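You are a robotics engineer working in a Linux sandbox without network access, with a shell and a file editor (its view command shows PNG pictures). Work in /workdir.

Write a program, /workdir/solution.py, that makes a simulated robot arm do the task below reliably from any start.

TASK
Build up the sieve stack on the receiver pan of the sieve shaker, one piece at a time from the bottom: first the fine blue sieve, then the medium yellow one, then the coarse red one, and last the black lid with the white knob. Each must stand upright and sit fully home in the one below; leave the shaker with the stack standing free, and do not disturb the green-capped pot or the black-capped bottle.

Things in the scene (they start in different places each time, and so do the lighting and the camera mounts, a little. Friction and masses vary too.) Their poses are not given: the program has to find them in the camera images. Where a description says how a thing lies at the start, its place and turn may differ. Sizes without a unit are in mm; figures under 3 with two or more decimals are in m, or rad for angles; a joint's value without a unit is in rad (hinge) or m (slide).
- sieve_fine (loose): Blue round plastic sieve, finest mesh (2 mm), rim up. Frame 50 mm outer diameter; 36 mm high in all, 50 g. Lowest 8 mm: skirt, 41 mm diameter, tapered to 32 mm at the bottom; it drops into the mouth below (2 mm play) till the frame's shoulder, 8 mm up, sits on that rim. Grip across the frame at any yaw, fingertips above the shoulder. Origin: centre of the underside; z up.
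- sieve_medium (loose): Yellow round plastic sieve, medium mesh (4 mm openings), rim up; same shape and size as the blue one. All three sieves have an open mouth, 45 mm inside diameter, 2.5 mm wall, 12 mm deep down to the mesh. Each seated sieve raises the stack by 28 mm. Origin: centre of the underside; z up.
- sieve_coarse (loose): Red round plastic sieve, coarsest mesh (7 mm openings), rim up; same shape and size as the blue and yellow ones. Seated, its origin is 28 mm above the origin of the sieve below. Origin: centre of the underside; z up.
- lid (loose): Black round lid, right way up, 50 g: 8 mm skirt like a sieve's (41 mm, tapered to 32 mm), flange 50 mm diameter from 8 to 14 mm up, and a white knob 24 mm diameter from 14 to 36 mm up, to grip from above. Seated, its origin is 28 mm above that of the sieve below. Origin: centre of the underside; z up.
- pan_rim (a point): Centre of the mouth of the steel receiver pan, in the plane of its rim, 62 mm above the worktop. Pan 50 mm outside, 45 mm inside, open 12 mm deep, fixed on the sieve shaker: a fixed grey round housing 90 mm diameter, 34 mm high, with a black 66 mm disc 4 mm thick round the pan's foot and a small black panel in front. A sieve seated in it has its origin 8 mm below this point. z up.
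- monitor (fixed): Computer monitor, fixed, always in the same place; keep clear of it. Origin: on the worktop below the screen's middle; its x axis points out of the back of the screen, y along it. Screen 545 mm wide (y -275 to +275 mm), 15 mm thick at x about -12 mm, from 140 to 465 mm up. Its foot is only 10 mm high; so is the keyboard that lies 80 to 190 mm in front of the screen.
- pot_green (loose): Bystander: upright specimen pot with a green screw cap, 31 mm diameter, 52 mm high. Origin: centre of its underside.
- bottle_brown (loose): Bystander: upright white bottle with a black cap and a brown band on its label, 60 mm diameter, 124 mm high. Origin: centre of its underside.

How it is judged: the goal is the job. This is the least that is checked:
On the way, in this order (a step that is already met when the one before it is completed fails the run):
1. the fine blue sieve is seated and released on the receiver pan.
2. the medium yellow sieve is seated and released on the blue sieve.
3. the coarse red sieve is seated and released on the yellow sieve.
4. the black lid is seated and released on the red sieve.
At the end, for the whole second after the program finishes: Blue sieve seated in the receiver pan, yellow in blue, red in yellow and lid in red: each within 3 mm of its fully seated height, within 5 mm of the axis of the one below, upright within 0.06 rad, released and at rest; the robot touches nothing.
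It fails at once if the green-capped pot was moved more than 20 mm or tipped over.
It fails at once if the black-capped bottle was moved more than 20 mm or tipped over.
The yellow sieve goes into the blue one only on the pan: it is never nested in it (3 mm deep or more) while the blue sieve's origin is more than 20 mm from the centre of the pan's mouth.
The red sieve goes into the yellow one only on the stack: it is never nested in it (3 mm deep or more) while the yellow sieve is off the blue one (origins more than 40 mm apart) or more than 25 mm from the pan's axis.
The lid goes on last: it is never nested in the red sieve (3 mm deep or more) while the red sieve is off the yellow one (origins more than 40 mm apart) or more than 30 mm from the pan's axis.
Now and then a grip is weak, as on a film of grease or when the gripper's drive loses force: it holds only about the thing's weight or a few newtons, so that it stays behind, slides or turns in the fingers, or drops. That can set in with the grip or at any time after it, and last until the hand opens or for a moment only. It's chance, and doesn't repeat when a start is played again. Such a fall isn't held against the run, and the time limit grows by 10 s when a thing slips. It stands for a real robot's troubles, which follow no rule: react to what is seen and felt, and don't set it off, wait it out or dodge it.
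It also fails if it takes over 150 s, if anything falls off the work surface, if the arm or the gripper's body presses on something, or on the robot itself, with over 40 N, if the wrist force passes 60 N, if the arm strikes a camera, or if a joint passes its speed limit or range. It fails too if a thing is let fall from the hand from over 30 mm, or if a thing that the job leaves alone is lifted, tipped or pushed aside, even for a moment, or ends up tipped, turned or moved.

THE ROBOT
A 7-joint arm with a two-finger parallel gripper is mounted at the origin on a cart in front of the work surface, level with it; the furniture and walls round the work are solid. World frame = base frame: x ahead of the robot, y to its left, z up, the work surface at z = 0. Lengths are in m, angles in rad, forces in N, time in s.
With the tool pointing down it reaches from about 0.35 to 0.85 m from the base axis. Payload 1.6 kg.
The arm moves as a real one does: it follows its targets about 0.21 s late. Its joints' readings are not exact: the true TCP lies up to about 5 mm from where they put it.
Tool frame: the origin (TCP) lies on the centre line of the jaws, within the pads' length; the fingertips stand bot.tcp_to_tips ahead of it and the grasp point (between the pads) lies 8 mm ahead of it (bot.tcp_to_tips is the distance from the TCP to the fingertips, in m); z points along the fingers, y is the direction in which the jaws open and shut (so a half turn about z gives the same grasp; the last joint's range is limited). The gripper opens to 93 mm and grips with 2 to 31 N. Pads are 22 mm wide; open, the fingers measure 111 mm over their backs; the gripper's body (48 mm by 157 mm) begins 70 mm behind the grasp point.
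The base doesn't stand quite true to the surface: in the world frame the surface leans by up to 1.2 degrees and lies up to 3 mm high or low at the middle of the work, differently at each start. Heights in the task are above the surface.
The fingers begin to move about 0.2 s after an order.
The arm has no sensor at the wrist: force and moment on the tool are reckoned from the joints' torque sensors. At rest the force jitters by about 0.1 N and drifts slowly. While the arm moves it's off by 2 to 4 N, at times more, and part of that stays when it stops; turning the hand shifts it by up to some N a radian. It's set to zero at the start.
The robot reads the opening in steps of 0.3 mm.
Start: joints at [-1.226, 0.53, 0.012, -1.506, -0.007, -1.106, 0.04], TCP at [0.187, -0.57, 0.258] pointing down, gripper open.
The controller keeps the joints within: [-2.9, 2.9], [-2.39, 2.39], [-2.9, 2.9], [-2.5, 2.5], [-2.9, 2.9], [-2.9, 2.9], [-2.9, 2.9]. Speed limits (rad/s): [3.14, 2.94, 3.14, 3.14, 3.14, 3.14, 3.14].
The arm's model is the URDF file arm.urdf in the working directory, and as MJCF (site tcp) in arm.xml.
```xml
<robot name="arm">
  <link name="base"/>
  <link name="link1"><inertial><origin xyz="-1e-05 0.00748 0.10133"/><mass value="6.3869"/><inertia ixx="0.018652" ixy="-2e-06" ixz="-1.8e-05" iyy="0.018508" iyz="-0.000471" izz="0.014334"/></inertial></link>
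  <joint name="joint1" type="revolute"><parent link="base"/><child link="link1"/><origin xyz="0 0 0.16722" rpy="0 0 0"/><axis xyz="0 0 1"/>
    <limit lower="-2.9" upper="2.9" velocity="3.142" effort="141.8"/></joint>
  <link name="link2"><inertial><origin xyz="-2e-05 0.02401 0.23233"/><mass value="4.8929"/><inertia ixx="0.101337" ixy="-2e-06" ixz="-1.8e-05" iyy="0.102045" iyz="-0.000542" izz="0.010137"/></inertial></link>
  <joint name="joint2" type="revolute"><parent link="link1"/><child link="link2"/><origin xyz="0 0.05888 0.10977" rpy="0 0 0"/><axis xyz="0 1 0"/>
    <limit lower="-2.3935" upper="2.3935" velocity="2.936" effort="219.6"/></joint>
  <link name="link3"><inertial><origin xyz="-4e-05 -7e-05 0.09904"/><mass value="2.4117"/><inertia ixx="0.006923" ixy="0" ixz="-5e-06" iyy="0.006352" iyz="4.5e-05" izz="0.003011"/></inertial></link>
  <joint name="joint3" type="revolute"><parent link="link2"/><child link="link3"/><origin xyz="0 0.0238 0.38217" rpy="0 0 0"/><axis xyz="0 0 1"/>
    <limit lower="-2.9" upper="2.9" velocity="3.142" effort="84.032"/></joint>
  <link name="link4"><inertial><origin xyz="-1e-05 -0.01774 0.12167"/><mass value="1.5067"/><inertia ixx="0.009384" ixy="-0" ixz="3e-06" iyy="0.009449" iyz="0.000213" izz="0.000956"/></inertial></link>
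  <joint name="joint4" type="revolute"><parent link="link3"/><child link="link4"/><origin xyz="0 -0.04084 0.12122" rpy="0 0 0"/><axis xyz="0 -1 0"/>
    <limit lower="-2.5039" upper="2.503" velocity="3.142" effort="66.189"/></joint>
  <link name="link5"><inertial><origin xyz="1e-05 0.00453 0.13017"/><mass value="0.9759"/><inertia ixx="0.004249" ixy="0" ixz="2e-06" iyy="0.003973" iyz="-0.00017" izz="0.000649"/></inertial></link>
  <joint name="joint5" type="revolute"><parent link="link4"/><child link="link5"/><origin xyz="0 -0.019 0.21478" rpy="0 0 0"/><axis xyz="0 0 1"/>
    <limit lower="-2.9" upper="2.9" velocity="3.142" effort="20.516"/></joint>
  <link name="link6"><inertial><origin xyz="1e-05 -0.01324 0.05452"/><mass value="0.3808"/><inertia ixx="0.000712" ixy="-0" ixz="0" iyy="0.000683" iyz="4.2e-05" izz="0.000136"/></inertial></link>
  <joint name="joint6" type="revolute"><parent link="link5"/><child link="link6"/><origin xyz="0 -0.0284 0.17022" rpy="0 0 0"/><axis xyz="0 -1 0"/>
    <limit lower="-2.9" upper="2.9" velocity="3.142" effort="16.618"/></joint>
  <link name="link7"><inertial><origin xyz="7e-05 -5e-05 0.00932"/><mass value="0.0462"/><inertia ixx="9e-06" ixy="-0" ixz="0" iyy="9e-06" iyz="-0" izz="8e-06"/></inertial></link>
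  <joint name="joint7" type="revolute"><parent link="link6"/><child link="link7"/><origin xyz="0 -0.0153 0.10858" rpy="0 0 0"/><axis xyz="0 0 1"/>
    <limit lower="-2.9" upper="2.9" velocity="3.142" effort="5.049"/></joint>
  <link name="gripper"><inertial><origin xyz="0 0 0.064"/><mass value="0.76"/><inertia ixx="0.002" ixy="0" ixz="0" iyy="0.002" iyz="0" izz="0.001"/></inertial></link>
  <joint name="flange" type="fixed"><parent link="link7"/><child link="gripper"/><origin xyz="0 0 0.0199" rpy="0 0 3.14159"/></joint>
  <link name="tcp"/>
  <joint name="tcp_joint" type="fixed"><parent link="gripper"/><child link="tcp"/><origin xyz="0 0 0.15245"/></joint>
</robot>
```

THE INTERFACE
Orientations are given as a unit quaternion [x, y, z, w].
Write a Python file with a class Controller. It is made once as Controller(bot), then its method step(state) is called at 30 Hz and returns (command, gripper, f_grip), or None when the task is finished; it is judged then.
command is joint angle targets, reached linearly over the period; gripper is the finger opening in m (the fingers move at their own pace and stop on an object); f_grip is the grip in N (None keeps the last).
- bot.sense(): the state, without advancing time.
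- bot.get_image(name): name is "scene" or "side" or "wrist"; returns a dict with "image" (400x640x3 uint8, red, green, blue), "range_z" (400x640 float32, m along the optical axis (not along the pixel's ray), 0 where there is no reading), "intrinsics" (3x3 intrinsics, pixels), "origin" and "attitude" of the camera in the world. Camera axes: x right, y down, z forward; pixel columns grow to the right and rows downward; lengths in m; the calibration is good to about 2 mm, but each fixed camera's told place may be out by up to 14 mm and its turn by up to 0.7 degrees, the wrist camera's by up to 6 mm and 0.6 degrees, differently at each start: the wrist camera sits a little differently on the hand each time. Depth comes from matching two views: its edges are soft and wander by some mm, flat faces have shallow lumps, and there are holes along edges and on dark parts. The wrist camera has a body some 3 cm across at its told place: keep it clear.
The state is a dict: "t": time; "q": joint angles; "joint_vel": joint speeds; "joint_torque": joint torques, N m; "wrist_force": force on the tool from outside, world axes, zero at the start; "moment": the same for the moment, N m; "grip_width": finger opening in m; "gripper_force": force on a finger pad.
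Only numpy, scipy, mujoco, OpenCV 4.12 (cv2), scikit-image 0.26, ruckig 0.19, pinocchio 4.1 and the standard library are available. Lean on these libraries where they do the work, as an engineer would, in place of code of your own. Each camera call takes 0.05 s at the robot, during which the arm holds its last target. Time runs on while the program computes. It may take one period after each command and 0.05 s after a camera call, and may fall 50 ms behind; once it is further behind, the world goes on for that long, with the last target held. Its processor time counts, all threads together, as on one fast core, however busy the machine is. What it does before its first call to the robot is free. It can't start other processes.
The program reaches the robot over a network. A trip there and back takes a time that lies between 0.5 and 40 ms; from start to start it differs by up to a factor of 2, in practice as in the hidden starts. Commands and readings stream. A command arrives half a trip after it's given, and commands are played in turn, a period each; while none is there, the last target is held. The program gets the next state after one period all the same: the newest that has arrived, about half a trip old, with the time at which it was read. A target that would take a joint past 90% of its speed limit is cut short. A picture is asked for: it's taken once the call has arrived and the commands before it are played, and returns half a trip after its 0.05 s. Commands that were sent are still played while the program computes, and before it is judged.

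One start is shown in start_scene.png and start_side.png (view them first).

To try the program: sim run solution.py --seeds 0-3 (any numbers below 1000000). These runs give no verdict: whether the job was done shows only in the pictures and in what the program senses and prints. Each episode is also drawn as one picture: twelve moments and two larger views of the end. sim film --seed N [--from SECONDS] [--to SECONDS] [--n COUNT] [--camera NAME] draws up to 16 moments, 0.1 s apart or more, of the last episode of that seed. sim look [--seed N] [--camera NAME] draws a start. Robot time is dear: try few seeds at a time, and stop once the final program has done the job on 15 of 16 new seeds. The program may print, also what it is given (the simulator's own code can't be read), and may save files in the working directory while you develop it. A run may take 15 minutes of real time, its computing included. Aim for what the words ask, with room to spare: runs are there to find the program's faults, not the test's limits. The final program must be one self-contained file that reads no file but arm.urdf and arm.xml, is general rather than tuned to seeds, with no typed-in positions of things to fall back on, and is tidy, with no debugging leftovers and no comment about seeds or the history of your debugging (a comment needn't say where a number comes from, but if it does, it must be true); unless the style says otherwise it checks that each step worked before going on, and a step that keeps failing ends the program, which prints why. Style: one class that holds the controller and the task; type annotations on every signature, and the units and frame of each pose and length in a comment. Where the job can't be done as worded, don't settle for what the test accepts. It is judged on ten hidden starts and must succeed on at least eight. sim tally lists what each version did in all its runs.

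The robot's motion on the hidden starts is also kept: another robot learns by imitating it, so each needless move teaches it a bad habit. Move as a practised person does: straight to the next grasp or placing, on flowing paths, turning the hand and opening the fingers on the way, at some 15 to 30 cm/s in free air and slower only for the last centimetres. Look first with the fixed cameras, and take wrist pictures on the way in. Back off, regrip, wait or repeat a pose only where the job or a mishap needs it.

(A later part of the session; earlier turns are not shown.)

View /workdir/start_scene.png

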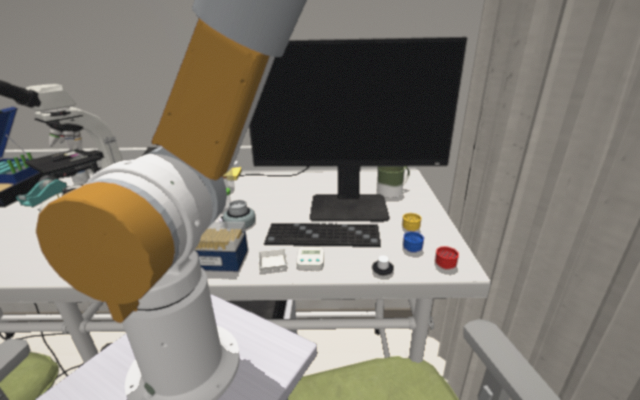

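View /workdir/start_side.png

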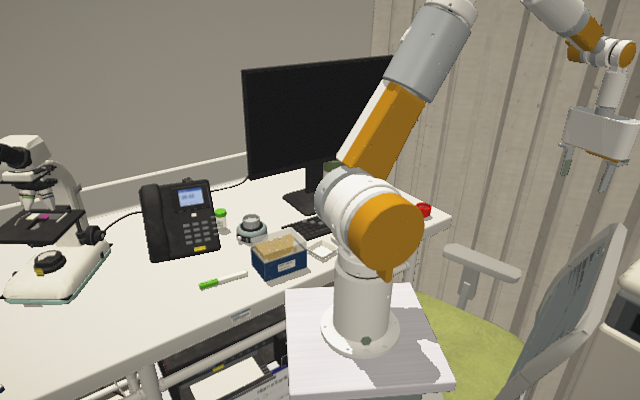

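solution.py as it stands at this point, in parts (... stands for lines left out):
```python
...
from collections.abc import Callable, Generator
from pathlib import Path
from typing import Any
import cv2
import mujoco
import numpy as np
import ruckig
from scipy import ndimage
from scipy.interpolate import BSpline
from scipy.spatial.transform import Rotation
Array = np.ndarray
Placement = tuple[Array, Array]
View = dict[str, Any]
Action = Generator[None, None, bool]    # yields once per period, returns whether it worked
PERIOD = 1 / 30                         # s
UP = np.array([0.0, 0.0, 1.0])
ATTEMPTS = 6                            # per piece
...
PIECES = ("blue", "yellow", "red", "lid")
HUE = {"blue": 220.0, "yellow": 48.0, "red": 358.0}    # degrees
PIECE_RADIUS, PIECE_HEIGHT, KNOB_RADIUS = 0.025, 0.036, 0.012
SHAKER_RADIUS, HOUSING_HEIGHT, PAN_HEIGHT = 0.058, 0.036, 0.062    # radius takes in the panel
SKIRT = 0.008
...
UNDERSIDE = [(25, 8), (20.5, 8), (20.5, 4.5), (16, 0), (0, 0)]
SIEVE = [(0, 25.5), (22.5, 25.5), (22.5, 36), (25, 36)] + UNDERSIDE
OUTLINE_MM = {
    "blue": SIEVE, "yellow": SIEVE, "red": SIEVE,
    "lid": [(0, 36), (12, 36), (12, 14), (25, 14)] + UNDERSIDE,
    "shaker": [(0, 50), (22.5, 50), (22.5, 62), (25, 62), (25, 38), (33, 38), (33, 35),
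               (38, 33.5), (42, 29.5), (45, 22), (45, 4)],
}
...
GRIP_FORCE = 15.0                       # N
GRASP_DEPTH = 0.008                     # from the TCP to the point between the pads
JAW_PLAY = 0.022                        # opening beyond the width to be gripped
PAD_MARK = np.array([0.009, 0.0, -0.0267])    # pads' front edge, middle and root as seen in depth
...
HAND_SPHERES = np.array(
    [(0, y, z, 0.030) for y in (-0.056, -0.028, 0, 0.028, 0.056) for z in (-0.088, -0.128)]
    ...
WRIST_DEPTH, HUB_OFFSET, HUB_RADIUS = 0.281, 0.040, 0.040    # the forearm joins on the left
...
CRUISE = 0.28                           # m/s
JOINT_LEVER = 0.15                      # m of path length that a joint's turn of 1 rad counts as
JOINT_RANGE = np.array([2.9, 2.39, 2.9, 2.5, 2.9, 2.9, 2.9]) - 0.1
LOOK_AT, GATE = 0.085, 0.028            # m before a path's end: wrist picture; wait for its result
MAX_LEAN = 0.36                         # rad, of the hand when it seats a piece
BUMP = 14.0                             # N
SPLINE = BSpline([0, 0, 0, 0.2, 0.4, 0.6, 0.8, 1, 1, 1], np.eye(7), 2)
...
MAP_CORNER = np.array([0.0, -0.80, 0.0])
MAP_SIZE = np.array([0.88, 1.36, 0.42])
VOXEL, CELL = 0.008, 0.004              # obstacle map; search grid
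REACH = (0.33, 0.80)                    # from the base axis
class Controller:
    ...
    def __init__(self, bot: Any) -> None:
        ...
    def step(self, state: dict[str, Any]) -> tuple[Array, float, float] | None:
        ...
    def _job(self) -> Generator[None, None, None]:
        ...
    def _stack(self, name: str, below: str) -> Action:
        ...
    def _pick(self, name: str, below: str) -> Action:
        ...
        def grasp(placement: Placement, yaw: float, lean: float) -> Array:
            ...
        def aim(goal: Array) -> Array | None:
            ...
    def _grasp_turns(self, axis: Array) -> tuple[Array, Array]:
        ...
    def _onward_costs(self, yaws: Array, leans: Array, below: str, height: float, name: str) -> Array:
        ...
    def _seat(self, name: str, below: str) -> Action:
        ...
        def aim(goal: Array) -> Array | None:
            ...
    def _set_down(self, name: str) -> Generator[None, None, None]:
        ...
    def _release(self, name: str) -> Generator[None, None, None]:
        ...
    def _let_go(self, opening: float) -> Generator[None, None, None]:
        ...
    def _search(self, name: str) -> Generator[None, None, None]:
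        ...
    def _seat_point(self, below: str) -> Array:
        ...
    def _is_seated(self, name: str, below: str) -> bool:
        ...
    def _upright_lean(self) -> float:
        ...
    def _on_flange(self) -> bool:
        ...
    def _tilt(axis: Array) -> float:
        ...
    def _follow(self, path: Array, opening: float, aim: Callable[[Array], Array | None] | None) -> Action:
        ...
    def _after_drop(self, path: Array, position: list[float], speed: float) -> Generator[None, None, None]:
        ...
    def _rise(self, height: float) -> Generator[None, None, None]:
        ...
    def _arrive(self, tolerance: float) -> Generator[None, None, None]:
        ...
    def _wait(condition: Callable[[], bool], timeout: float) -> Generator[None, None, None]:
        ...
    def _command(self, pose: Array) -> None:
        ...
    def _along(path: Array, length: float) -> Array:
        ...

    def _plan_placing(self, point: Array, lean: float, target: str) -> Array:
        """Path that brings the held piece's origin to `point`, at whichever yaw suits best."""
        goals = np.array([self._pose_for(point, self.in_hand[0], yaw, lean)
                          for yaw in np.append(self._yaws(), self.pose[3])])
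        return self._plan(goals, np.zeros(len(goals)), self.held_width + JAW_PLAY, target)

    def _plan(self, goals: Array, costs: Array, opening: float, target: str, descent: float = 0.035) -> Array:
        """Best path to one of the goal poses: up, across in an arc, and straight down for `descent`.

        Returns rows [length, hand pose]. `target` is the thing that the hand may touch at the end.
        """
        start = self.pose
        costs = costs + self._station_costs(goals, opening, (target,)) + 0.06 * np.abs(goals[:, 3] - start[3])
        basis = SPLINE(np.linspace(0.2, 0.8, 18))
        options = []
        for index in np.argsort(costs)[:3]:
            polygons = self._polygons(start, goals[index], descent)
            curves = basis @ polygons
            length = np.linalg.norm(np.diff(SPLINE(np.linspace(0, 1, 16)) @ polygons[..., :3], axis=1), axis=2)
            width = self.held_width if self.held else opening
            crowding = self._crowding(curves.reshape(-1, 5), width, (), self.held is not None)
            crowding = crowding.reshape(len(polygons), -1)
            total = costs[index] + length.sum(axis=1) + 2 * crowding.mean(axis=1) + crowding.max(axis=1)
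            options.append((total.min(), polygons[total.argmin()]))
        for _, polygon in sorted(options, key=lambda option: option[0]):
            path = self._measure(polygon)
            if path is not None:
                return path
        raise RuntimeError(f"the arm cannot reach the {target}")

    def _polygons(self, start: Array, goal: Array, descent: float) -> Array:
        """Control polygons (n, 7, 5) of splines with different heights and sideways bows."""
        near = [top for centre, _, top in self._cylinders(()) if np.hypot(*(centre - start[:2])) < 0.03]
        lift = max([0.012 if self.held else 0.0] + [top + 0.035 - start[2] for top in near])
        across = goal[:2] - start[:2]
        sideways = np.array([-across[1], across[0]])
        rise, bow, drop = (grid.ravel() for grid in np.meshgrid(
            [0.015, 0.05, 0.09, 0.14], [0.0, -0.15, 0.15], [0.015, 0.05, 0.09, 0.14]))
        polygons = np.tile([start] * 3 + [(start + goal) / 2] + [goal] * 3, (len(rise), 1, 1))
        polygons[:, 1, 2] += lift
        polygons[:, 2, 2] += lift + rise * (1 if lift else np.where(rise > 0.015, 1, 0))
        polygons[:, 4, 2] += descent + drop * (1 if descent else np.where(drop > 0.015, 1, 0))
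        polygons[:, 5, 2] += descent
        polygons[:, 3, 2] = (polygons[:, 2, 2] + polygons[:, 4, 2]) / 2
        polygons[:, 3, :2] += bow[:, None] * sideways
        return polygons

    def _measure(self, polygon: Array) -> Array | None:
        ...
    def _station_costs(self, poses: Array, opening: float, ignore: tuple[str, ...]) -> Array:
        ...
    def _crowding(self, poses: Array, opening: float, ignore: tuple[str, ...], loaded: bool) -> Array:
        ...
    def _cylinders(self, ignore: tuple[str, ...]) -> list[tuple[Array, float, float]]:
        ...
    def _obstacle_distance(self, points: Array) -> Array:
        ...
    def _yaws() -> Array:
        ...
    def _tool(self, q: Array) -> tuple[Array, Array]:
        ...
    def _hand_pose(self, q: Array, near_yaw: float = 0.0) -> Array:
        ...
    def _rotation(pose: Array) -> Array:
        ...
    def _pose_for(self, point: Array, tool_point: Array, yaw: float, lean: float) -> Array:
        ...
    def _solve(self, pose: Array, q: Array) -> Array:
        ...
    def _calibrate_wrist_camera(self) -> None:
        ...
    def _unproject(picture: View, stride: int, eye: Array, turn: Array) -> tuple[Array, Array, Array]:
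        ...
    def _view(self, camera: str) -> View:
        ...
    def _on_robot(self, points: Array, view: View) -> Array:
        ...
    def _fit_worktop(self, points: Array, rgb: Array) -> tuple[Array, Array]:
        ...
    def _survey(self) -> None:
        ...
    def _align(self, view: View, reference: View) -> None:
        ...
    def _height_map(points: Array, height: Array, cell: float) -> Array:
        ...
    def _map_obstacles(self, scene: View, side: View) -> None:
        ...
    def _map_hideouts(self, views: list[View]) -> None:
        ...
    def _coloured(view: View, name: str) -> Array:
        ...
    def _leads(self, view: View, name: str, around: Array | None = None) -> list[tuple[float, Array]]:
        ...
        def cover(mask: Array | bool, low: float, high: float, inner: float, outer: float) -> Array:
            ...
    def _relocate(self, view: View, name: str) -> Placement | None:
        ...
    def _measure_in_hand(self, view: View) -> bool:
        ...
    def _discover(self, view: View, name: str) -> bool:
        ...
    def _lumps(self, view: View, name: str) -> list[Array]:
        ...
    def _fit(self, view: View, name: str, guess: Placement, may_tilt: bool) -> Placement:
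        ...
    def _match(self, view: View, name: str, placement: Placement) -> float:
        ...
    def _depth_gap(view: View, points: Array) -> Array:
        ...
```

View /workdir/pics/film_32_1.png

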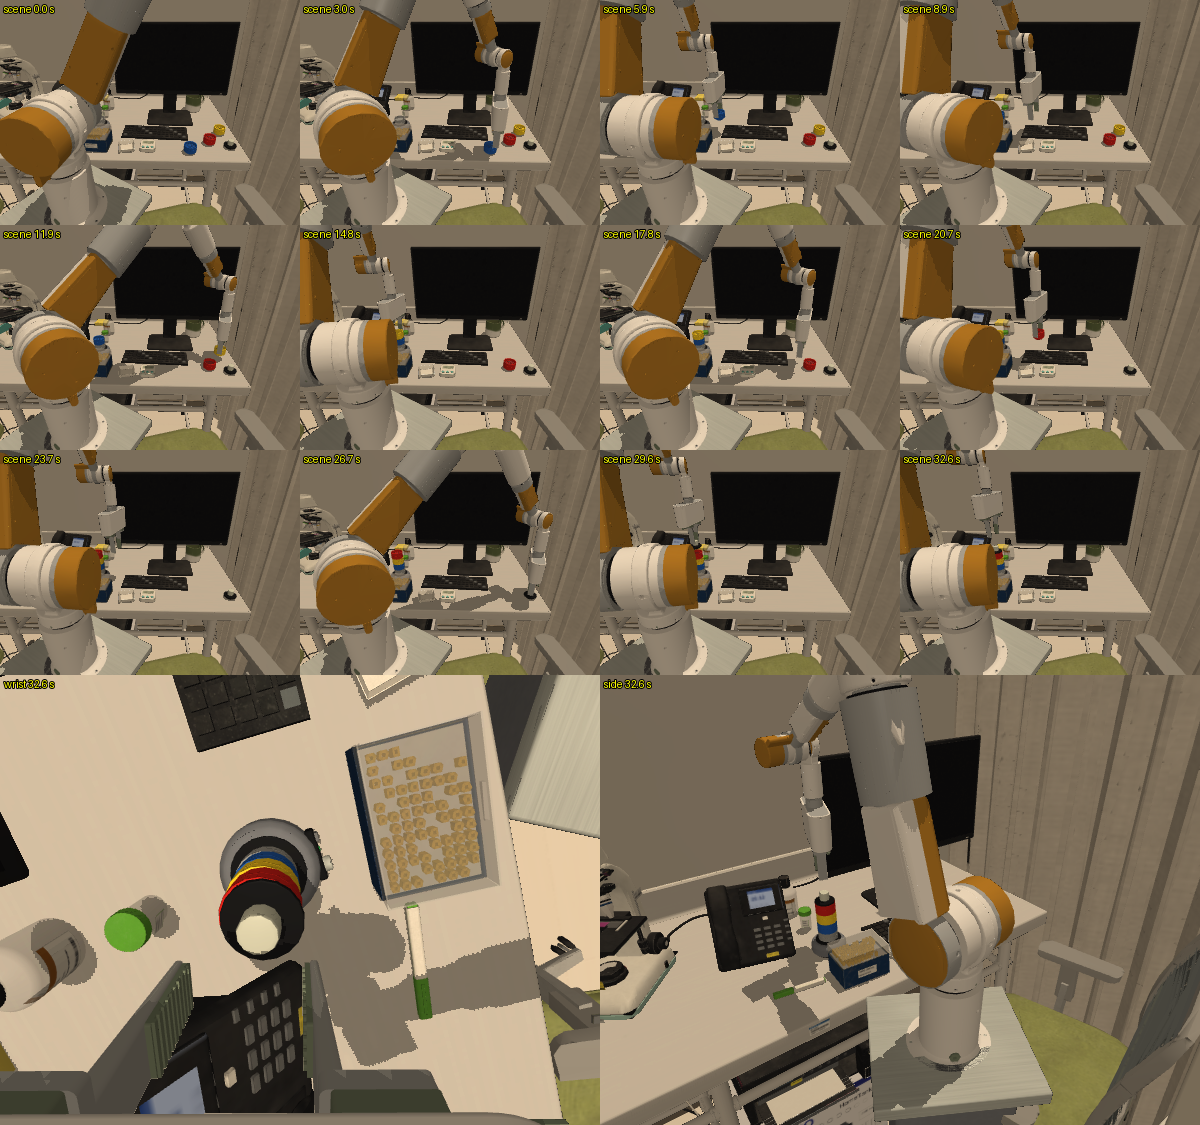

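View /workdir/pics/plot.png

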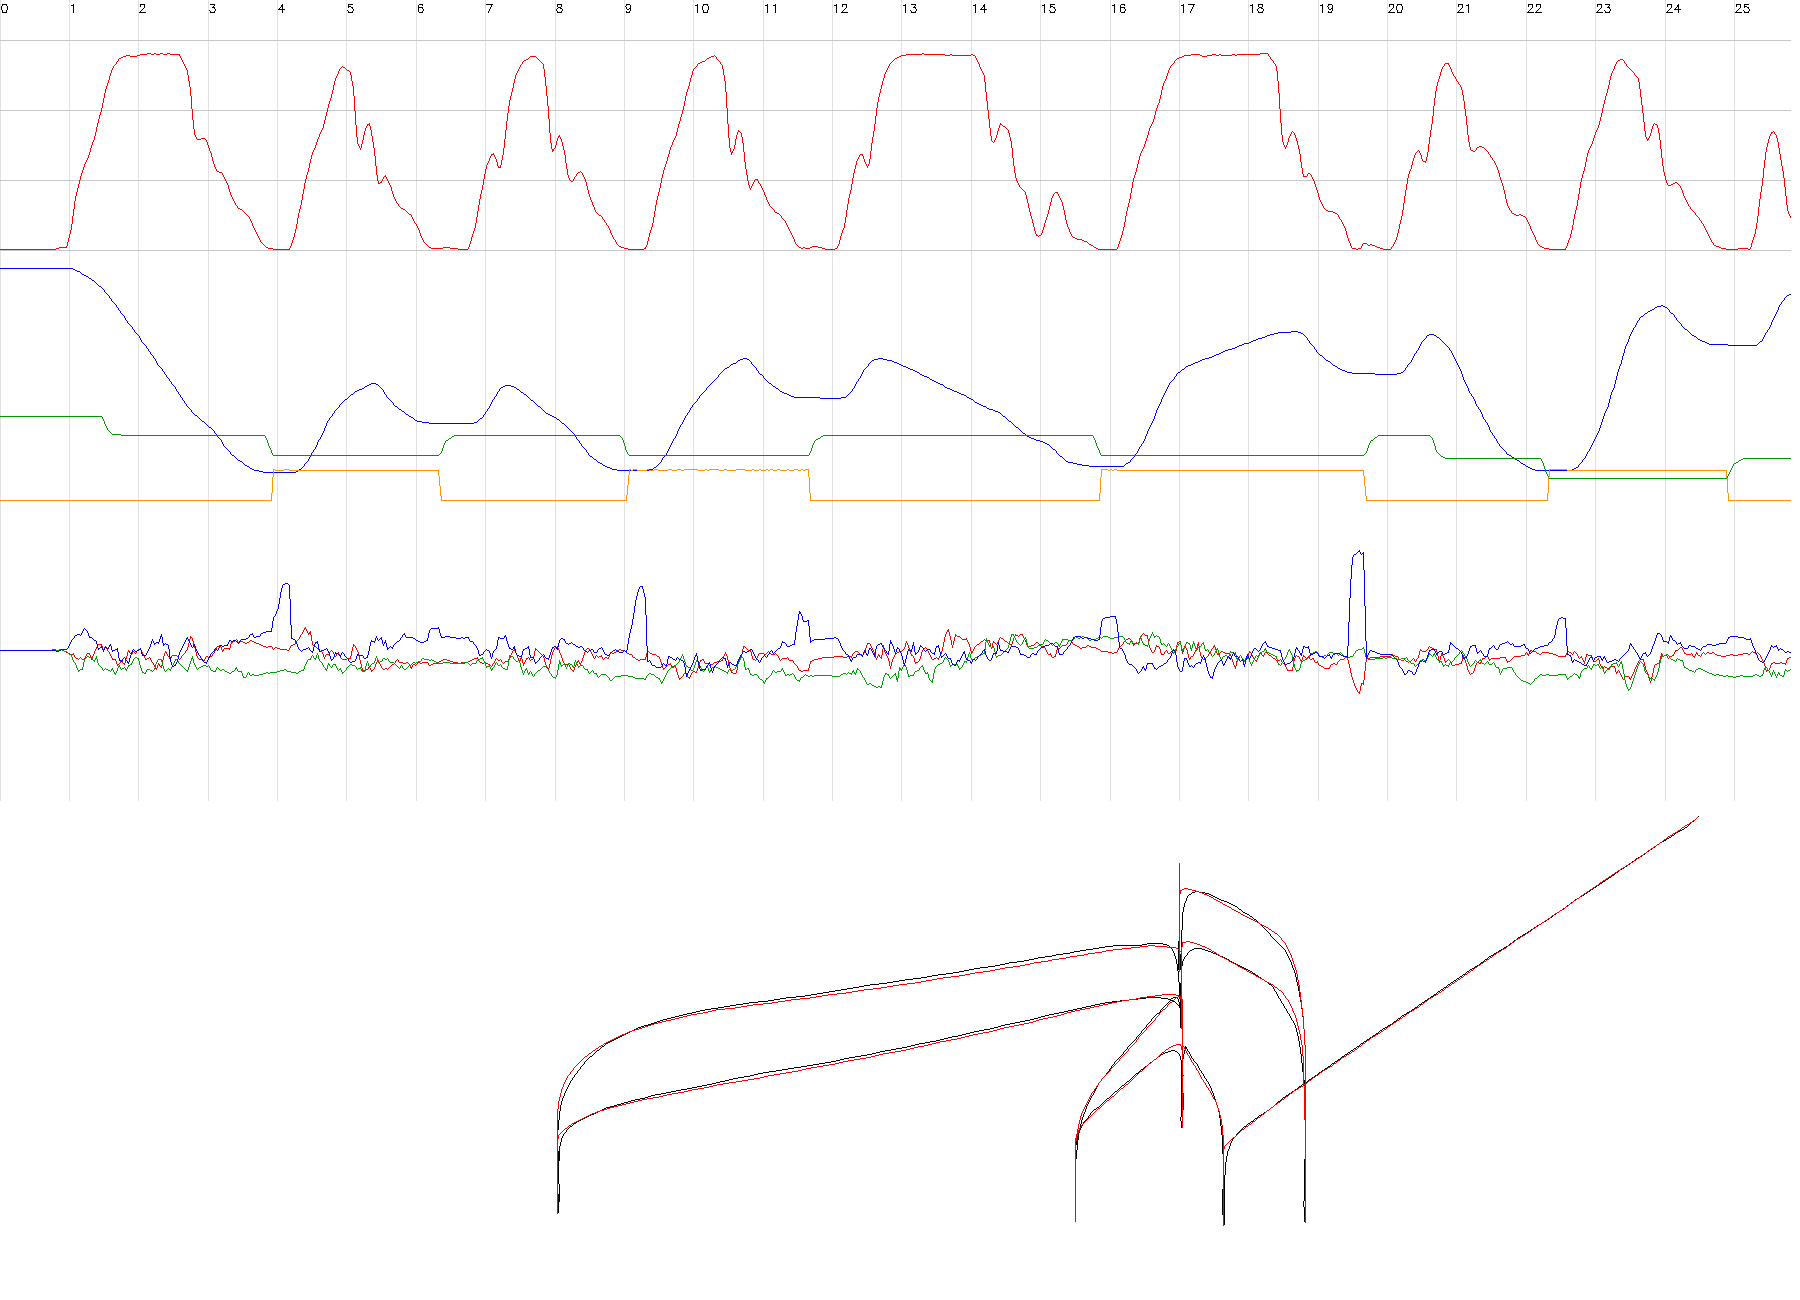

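```bash
cd /workdir; python - <<'E'
s=open('solution.py').read()
s=s.replace('''            [0.015, 0.05, 0.09, 0.14], [0.0, -0.15, 0.15], [0.015, 0.05, 0.09, 0.14]))''','''            [0.03, 0.06, 0.10, 0.15], [0.0, -0.15, 0.15], [0.03, 0.06, 0.10, 0.15]))''')
s=s.replace("lift + rise * (1 if lift else np.where(rise > 0.015, 1, 0))","lift + rise - (0.0 if lift else rise.min())").replace("descent + drop * (1 if descent else np.where(drop > 0.015, 1, 0))","descent + drop - (0.0 if descent else drop.min())").replace("descent: float = 0.035","descent: float = 0.028").replace("top + 0.035 - start[2]","top + 0.028 - start[2]")
open('solution.py','w').write(s)
E
sim run dev/trace.py --seeds 8-19 > run1.txt; grep -vE "see .*m=(1.00|0.9.)|hand True \[ ?-?[0-3]\.|printed|drawn" run1.txt | cut -c1-150
```

```text
seed 8: ran (26.69 s, 0.39 s of it while the program computed)
  peaks (forces smoothed over 0.04 s; joint_speed as a share of its limit): {'wrist_N': 5.62, 'joint_speed': 0.26}
      0.0 plan blue len=0.61 zmax=0.306 yaw=-1.20 lean=0.00 crowd=0.00/0.87 cpu=0.016
      4.3 plan shaker len=0.24 zmax=0.137 yaw=-1.20 lean=-0.02 crowd=0.00/0.00 cpu=0.015
      6.7 SEAT blue True [-0.1  0.   0.4]
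      6.7 plan yellow len=0.30 zmax=0.140 yaw=-1.65 lean=0.00 crowd=0.00/0.00 cpu=0.020
      9.3 plan blue len=0.29 zmax=0.164 yaw=-1.65 lean=0.00 crowd=0.00/0.00 cpu=0.017
     11.9 SEAT yellow True [0.  0.3 1. ]
     11.9 plan red len=0.26 zmax=0.167 yaw=-1.65 lean=0.00 crowd=0.00/0.00 cpu=0.016
     14.4 plan yellow len=0.29 zmax=0.195 yaw=-1.65 lean=0.01 crowd=0.00/0.00 cpu=0.018
     17.0 SEAT red True [0.5 0.  0.1]
     17.0 plan lid len=0.63 zmax=0.193 yaw=-1.65 lean=0.00 crowd=0.00/0.00 cpu=0.020
     20.8 plan red len=0.60 zmax=0.222 yaw=-1.65 lean=0.01 crowd=0.00/0.01 cpu=0.019
     24.5 SEAT lid True [-0.2 -0.1  0.5]
    The stack is complete.
    file 22812
seed 9: ran (32.69 s, 0.42 s of it while the program computed)
  peaks (forces smoothed over 0.04 s; joint_speed as a share of its limit): {'wrist_N': 4.72, 'joint_speed': 0.25}
      0.0 plan blue len=0.54 zmax=0.257 yaw=-1.20 lean=0.00 crowd=0.00/0.00 cpu=0.020
      4.0 plan shaker len=0.54 zmax=0.126 yaw=-1.20 lean=0.01 crowd=0.00/0.00 cpu=0.016
      7.8 SEAT blue True [-0.2  0.1 -0.6]
      7.8 plan yellow len=0.60 zmax=0.141 yaw=-1.20 lean=0.00 crowd=0.00/0.00 cpu=0.016
     11.5 plan blue len=0.58 zmax=0.166 yaw=-1.05 lean=0.00 crowd=0.00/0.01 cpu=0.018
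     15.2 SEAT yellow True [0.5 0.4 0.4]
     15.2 plan red len=0.59 zmax=0.168 yaw=-0.90 lean=0.00 crowd=0.00/0.00 cpu=0.020
     18.8 plan yellow len=0.59 zmax=0.193 yaw=-0.90 lean=0.00 crowd=0.00/0.00 cpu=0.016
     22.4 SEAT red True [0.3 0.  0.5]
     22.4 plan lid len=0.70 zmax=0.195 yaw=-0.90 lean=0.00 crowd=0.00/0.00 cpu=0.016
     26.5 plan red len=0.69 zmax=0.223 yaw=-0.90 lean=-0.01 crowd=0.00/0.00 cpu=0.016
     30.5 SEAT lid True [ 2.2  2.  -1.7]
    The stack is complete.
    file 22317
seed 10: ran (29.6 s, 0.42 s of it while the program computed)
  peaks (forces smoothed over 0.04 s; joint_speed as a share of its limit): {'wrist_N': 4.6, 'joint_speed': 0.39}
      0.0 plan blue len=0.52 zmax=0.257 yaw=-2.85 lean=0.20 crowd=0.00/0.00 cpu=0.020
      4.0 plan shaker len=0.25 zmax=0.137 yaw=-2.85 lean=0.21 crowd=0.00/0.00 cpu=0.019
      4.9 hand True [ 6.1  0.5 34.7] [-0.202 -0.015 -0.979]
      6.4 SEAT blue True [-0.  -0.2 -0.3]
      6.4 plan yellow len=0.30 zmax=0.138 yaw=-2.85 lean=0.20 crowd=0.00/0.00 cpu=0.016
      9.0 plan blue len=0.29 zmax=0.163 yaw=-2.85 lean=0.22 crowd=0.00/0.00 cpu=0.016
     10.1 hand True [ 5.4  0.3 35. ] [-0.205 -0.006 -0.979]
     11.6 SEAT yellow True [ 0.3 -0.3 -0.3]
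     11.6 plan red len=0.59 zmax=0.165 yaw=-2.10 lean=0.20 crowd=0.00/0.00 cpu=0.018
     15.2 plan yellow len=0.58 zmax=0.190 yaw=-2.40 lean=0.20 crowd=0.00/0.00 cpu=0.016
     17.4 hand True [ 4.5  0.5 34.6] [-0.195 -0.014 -0.981]
     18.8 SEAT red True [-0.2 -0.1  0.1]
     18.8 plan lid len=0.34 zmax=0.192 yaw=-2.40 lean=0.20 crowd=0.00/0.00 cpu=0.016
     21.6 plan red len=0.36 zmax=0.221 yaw=-2.40 lean=0.21 crowd=0.00/0.01 cpu=0.015
    The lid piece has slipped from the fingers.
     23.0 discover lid (array([ 0.431, -0.16 ,  0.001]), array([ 0.008, -0.007,  1.   ]))
     23.0 plan lid len=0.08 zmax=0.109 yaw=-2.40 lean=0.20 crowd=0.00/0.00 cpu=0.018
     24.6 plan red len=0.35 zmax=0.221 yaw=-2.40 lean=0.21 crowd=0.00/0.01 cpu=0.015
     26.0 hand True [ 5.9  0.5 37.8] [-0.206 -0.009 -0.979]
     27.4 SEAT lid True [ 0.2 -0.1 -0.5]
    The stack is complete.
    file 22802
seed 11: ran (27.31 s, 0.42 s of it while the program computed)
  peaks (forces smoothed over 0.04 s; joint_speed as a share of its limit): {'wrist_N': 6.79, 'joint_speed': 0.58}
      0.0 plan blue len=0.51 zmax=0.257 yaw=-1.20 lean=0.00 crowd=0.00/0.00 cpu=0.016
      3.9 plan shaker len=0.23 zmax=0.136 yaw=-1.20 lean=-0.00 crowd=0.00/0.00 cpu=0.019
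      6.3 SEAT blue True [ 0.2 -0.1  1.1]
      6.3 plan yellow len=0.25 zmax=0.140 yaw=-1.20 lean=0.00 crowd=0.00/0.01 cpu=0.020
      8.7 plan blue len=0.26 zmax=0.166 yaw=-1.20 lean=0.01 crowd=0.00/0.00 cpu=0.018
     11.2 SEAT yellow True [ 0.1 -0.2  0.7]
     11.2 plan red len=0.77 zmax=0.168 yaw=3.15 lean=0.30 crowd=0.02/0.25 cpu=0.020
     15.5 plan yellow len=0.65 zmax=0.191 yaw=1.95 lean=0.28 crowd=0.00/0.03 cpu=0.019
     17.9 hand True [ 7.4 -0.1 34.2] [-0.284  0.005 -0.959]
     17.9 see yellow None
     18.2 hand True [ 7.4 -0.4 34.2] [-0.282  0.013 -0.959]
     19.7 SEAT red True [ 0.3 -0.2  0.6]
     19.7 plan lid len=0.31 zmax=0.194 yaw=1.95 lean=0.00 crowd=0.00/0.00 cpu=0.020
     22.3 plan red len=0.34 zmax=0.225 yaw=1.95 lean=-0.01 crowd=0.00/0.00 cpu=0.016
     25.1 SEAT lid True [-0.1 -0.1  0.1]
    The stack is complete.
    file 23933
seed 12: ran (31.89 s, 0.43 s of it while the program computed)
  peaks (forces smoothed over 0.04 s; joint_speed as a share of its limit): {'wrist_N': 5.21, 'joint_speed': 0.47}
      0.0 plan blue len=0.49 zmax=0.257 yaw=-1.05 lean=0.10 crowd=0.00/0.01 cpu=0.020
      3.9 plan shaker len=0.65 zmax=0.137 yaw=2.85 lean=0.10 crowd=0.00/0.26 cpu=0.016
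      7.8 SEAT blue True [ 0.7 -0.   0.1]
      7.8 plan yellow len=0.53 zmax=0.140 yaw=2.10 lean=0.00 crowd=0.00/0.00 cpu=0.016
     11.3 plan blue len=0.53 zmax=0.164 yaw=2.85 lean=-0.03 crowd=0.11/0.10 cpu=0.013
     14.7 SEAT yellow True [ 0.8 -0.2  0.4]
     14.7 plan red len=0.67 zmax=0.166 yaw=2.10 lean=0.10 crowd=0.00/0.27 cpu=0.014
     18.6 plan yellow len=0.66 zmax=0.191 yaw=3.00 lean=0.09 crowd=0.00/0.00 cpu=0.018
     22.6 SEAT red True [ 0.7 -0.4  0.5]
     22.6 plan lid len=0.56 zmax=0.193 yaw=2.25 lean=0.00 crowd=0.00/0.00 cpu=0.016
     26.1 plan red len=0.56 zmax=0.222 yaw=3.15 lean=-0.01 crowd=0.06/0.05 cpu=0.015
     29.7 SEAT lid True [ 0.3 -0.5 -0.1]
    The stack is complete.
    file 21294
seed 13: ran (31.99 s, 0.44 s of it while the program computed)
  peaks (forces smoothed over 0.04 s; joint_speed as a share of its limit): {'wrist_N': 5.27, 'joint_speed': 0.31}
      0.0 plan blue len=0.56 zmax=0.257 yaw=-1.80 lean=0.00 crowd=0.00/0.01 cpu=0.017
      4.1 plan shaker len=0.46 zmax=0.133 yaw=-1.80 lean=-0.01 crowd=0.00/0.00 cpu=0.015
      7.4 SEAT blue True [ 0.4 -0.2 -0.4]
      7.4 plan yellow len=0.61 zmax=0.143 yaw=-1.35 lean=0.00 crowd=0.00/0.00 cpu=0.016
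     11.1 plan blue len=0.60 zmax=0.168 yaw=-1.35 lean=-0.00 crowd=0.00/0.00 cpu=0.018
     14.8 SEAT yellow True [-0.2  0.1  0.6]
     14.8 plan red len=0.66 zmax=0.170 yaw=-0.75 lean=0.00 crowd=0.00/0.00 cpu=0.016
     18.6 plan yellow len=0.67 zmax=0.196 yaw=-0.75 lean=0.00 crowd=0.00/0.00 cpu=0.016
     22.6 SEAT red True [-0.1  0.1  0.4]
     22.6 plan lid len=0.58 zmax=0.197 yaw=-0.75 lean=0.00 crowd=0.00/0.00 cpu=0.016
     26.2 plan red len=0.58 zmax=0.226 yaw=-0.75 lean=-0.01 crowd=0.00/0.00 cpu=0.014
     29.8 SEAT lid True [ 0.1 -0.2 -0.1]
    The stack is complete.
    file 21509
seed 14: ran (33.58 s, 0.47 s of it while the program computed)
  peaks (forces smoothed over 0.04 s; joint_speed as a share of its limit): {'wrist_N': 4.61, 'joint_speed': 0.24}
      0.0 plan blue len=0.51 zmax=0.257 yaw=-1.20 lean=0.00 crowd=0.00/0.27 cpu=0.016
      4.0 plan shaker len=0.66 zmax=0.134 yaw=-0.75 lean=0.01 crowd=0.00/0.00 cpu=0.015
      7.9 SEAT blue True [ 0.4  0.1 -0.8]
      7.9 plan yellow len=0.58 zmax=0.138 yaw=-0.75 lean=0.00 crowd=0.00/0.00 cpu=0.020
     11.5 plan blue len=0.59 zmax=0.165 yaw=-0.75 lean=0.02 crowd=0.00/0.01 cpu=0.016
     13.7 see blue None
     14.1 see blue None
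     15.7 SEAT yellow True [-0.2 -0.3 -0. ]
     15.7 plan red len=0.52 zmax=0.165 yaw=-1.20 lean=0.00 crowd=0.00/0.00 cpu=0.016
     19.1 plan yellow len=0.52 zmax=0.191 yaw=-0.90 lean=-0.00 crowd=0.00/0.00 cpu=0.018
     21.1 see yellow None
     21.4 see yellow None
     21.7 see yellow None
    The wrist camera does not confirm the goal.
     21.7 plan yellow len=0.11 zmax=0.210 yaw=-0.90 lean=-0.01 crowd=0.00/0.00 cpu=0.016
     22.1 see yellow None
     23.8 SEAT red True [0.2 0.2 0.2]
     23.8 plan lid len=0.64 zmax=0.192 yaw=-2.55 lean=0.20 crowd=0.02/0.30 cpu=0.020
     27.6 plan red len=0.62 zmax=0.221 yaw=-1.95 lean=0.20 crowd=0.00/0.08 cpu=0.015
     29.9 hand True [ 6.8 -0.4 38.3] [-0.205  0.012 -0.979]
     31.4 SEAT lid True [ 0.4 -0.1  0.1]
    The stack is complete.
    file 22242
seed 15: ran (32.89 s, 0.42 s of it while the program computed)
  peaks (forces smoothed over 0.04 s; joint_speed as a share of its limit): {'wrist_N': 20.89, 'joint_speed': 0.34}
      0.0 plan blue len=0.53 zmax=0.257 yaw=-2.25 lean=0.20 crowd=0.00/0.00 cpu=0.016
      4.1 plan shaker len=0.33 zmax=0.136 yaw=-2.70 lean=0.17 crowd=0.00/0.00 cpu=0.016
      5.3 hand True [ 5.  -0.2 35.5] [-0.166  0.    -0.986]
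      6.9 SEAT blue True [ 0.3  0.1 -0.5]
      6.9 plan yellow len=0.26 zmax=0.135 yaw=-2.70 lean=0.20 crowd=0.00/0.02 cpu=0.016
      9.3 plan blue len=0.28 zmax=0.160 yaw=-2.70 lean=0.18 crowd=0.00/0.00 cpu=0.014
    The yellow piece has slipped from the fingers.
     10.7 discover yellow (array([ 0.519, -0.265, -0.008]), array([-0.021, -0.01 ,  1.   ]))
     10.7 plan yellow len=0.09 zmax=0.104 yaw=-2.70 lean=0.20 crowd=0.00/0.00 cpu=0.020
     12.5 plan blue len=0.27 zmax=0.160 yaw=-2.70 lean=0.18 crowd=0.00/0.00 cpu=0.016
     13.5 hand True [ 5.8  0.4 35.1] [-0.179 -0.016 -0.984]
     15.0 SEAT yellow True [ 0.9 -0.3 -1.3]
     15.0 plan red len=0.83 zmax=0.274 yaw=-0.90 lean=0.20 crowd=0.01/0.77 cpu=0.016
    The hand has met something.
     18.5 plan red len=0.19 zmax=0.214 yaw=-0.90 lean=0.20 crowd=0.01/0.27 cpu=0.016
     21.0 plan yellow len=0.72 zmax=0.198 yaw=-2.55 lean=0.16 crowd=0.04/0.17 cpu=0.015
     23.6 hand True [ 5.3 -0.7 35.2] [-0.163  0.017 -0.986]
     25.1 SEAT red True [ 0.3  0.1 -0.1]
     25.1 plan lid len=0.34 zmax=0.189 yaw=-2.55 lean=0.20 crowd=0.00/0.03 cpu=0.016
     27.9 plan red len=0.36 zmax=0.218 yaw=-2.70 lean=0.19 crowd=0.00/0.01 cpu=0.016
     29.3 hand True [ 6.3  0.2 37.4] [-0.178 -0.006 -0.984]
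     30.7 SEAT lid True [ 0.1 -0.1 -0.7]
    The stack is complete.
    file 24425
seed 16: ran (35.62 s, 0.39 s of it while the program computed)
  peaks (forces smoothed over 0.04 s; joint_speed as a share of its limit): {'wrist_N': 6.07, 'joint_speed': 0.56}
      0.0 plan blue len=0.51 zmax=0.276 yaw=-1.20 lean=0.00 crowd=0.00/0.57 cpu=0.020
      3.9 plan shaker len=0.71 zmax=0.156 yaw=-0.75 lean=0.00 crowd=0.00/0.00 cpu=0.016
      6.6 see shaker [0.374 0.253 0.001] d=[ -9.5  -0.3 -15. ] tilt=0.000 m=0.83
      8.3 SEAT blue True [0.2 0.1 0.2]
      8.3 plan yellow len=0.48 zmax=0.142 yaw=0.75 lean=0.00 crowd=0.00/0.00 cpu=0.016
     11.6 plan blue len=0.49 zmax=0.167 yaw=0.90 lean=-0.02 crowd=0.00/0.01 cpu=0.016
     14.9 SEAT yellow True [ 0.4 -0.6  0.9]
     14.9 plan red len=0.75 zmax=0.268 yaw=-2.55 lean=0.10 crowd=0.00/0.81 cpu=0.020
     19.1 plan yellow len=0.61 zmax=0.194 yaw=-1.95 lean=0.11 crowd=0.00/0.01 cpu=0.018
    The red piece has slipped from the fingers.
     20.5 discover red (array([ 0.629, -0.199,  0.003]), array([-0.007,  0.014,  1.   ]))
     20.5 plan red len=0.10 zmax=0.095 yaw=-2.40 lean=0.10 crowd=0.00/0.00 cpu=0.016
     22.3 plan yellow len=0.62 zmax=0.194 yaw=-1.95 lean=0.11 crowd=0.00/0.00 cpu=0.018
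     26.1 SEAT red True [ 0.3  0.1 -0.1]
     26.1 plan lid len=0.58 zmax=0.196 yaw=-1.95 lean=0.10 crowd=0.00/0.00 cpu=0.016
     29.8 plan red len=0.58 zmax=0.225 yaw=-1.95 lean=0.11 crowd=0.00/0.00 cpu=0.016
     33.4 SEAT lid True [ 0.1 -0.2 -0.4]
    The stack is complete.
    file 22088
seed 17: ran (29.47 s, 0.45 s of it while the program computed)
  peaks (forces smoothed over 0.04 s; joint_speed as a share of its limit): {'wrist_N': 6.92, 'joint_speed': 0.59}
      0.0 plan blue len=0.53 zmax=0.257 yaw=-1.80 lean=0.00 crowd=0.00/0.02 cpu=0.016
      4.1 plan shaker len=0.29 zmax=0.134 yaw=-0.30 lean=-0.02 crowd=0.00/0.00 cpu=0.014
    The blue piece has slipped from the fingers.
      5.5 discover blue (array([ 0.407, -0.188, -0.003]), array([ 0.006, -0.028,  1.   ]))
      5.5 plan blue len=0.10 zmax=0.090 yaw=-1.80 lean=0.00 crowd=0.00/0.00 cpu=0.020
      7.3 plan shaker len=0.29 zmax=0.134 yaw=-0.30 lean=-0.02 crowd=0.00/0.00 cpu=0.016
      9.9 SEAT blue True [0.7 0.5 0.4]
      9.9 plan yellow len=0.26 zmax=0.137 yaw=-0.30 lean=0.00 crowd=0.00/0.00 cpu=0.020
     12.4 plan blue len=0.28 zmax=0.163 yaw=-0.30 lean=-0.01 crowd=0.00/0.00 cpu=0.016
     14.9 SEAT yellow True [-0.1 -0.4  0.4]
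     14.9 plan red len=0.26 zmax=0.165 yaw=0.15 lean=0.00 crowd=0.00/0.01 cpu=0.016
     17.4 plan yellow len=0.29 zmax=0.192 yaw=-0.30 lean=0.00 crowd=0.00/0.00 cpu=0.015
     20.1 SEAT red True [0.1 0.4 0.5]
     20.1 plan lid len=0.59 zmax=0.192 yaw=-2.10 lean=0.30 crowd=0.00/0.00 cpu=0.020
     23.7 plan red len=0.56 zmax=0.220 yaw=-2.10 lean=0.28 crowd=0.00/0.01 cpu=0.017
     25.8 hand True [ 9.1  0.6 37.7] [-0.288 -0.014 -0.958]
     27.3 SEAT lid True [0.4 0.1 0.4]
    The stack is complete.
    file 21135
seed 18: stopped at 15.68 s: the arm or the gripper's body pressed on something with over 40 N (gripper body/arm wrist3 on monitor_c0) (15.68 s, 0.39 
  peaks (forces smoothed over 0.04 s; joint_speed as a share of its limit): {'wrist_N': 46.65, 'joint_speed': 0.57}
      0.0 plan blue len=0.56 zmax=0.257 yaw=-1.05 lean=0.00 crowd=0.00/0.00 cpu=0.016
      4.1 plan shaker len=0.58 zmax=0.144 yaw=-1.05 lean=-0.01 crowd=0.02/1.27 cpu=0.016
      7.8 SEAT blue True [ 0.4 -0.3 -0.7]
      7.8 plan yellow len=0.54 zmax=0.142 yaw=-0.90 lean=0.00 crowd=0.00/0.13 cpu=0.017
     11.2 plan blue len=0.54 zmax=0.167 yaw=-1.05 lean=-0.01 crowd=0.00/0.15 cpu=0.015
     13.2 see blue [0.398 0.285 0.055] d=[-1.4  0.5  0.4] tilt=0.032 m=0.81
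     14.7 SEAT yellow True [ 0.   0.1 -0.2]
     14.7 plan red len=0.62 zmax=0.169 yaw=-2.55 lean=0.30 crowd=0.02/2.74 cpu=0.020
    The hand has met something.
seed 19: ran (32.02 s, 0.42 s of it while the program computed)
  peaks (forces smoothed over 0.04 s; joint_speed as a share of its limit): {'wrist_N': 3.62, 'joint_speed': 0.26}
      0.0 plan blue len=0.49 zmax=0.257 yaw=-1.20 lean=0.00 crowd=0.00/0.73 cpu=0.020
      3.8 plan shaker len=0.64 zmax=0.147 yaw=-0.90 lean=-0.00 crowd=0.00/0.00 cpu=0.016
      6.2 see shaker None
      8.1 SEAT blue True [-0.1 -0.1 -0.1]
      8.1 plan yellow len=0.63 zmax=0.141 yaw=-2.25 lean=0.10 crowd=0.00/0.25 cpu=0.016
     11.8 plan blue len=0.60 zmax=0.166 yaw=-1.95 lean=0.09 crowd=0.00/0.01 cpu=0.016
     15.5 SEAT yellow True [0.3 0.2 0.4]
     15.5 plan red len=0.65 zmax=0.168 yaw=-1.95 lean=0.10 crowd=0.00/0.01 cpu=0.016
     19.3 plan yellow len=0.64 zmax=0.193 yaw=-1.95 lean=0.09 crowd=0.01/0.01 cpu=0.014
     23.1 SEAT red True [0.3 0.5 0.8]
     23.1 plan lid len=0.51 zmax=0.195 yaw=-1.95 lean=0.10 crowd=0.00/0.01 cpu=0.016
     26.5 plan red len=0.51 zmax=0.224 yaw=-1.95 lean=0.09 crowd=0.01/0.01 cpu=0.015
     29.9 SEAT lid True [0.3 0.1 0.6]
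    The stack is complete.
    file 22408
12 run
```

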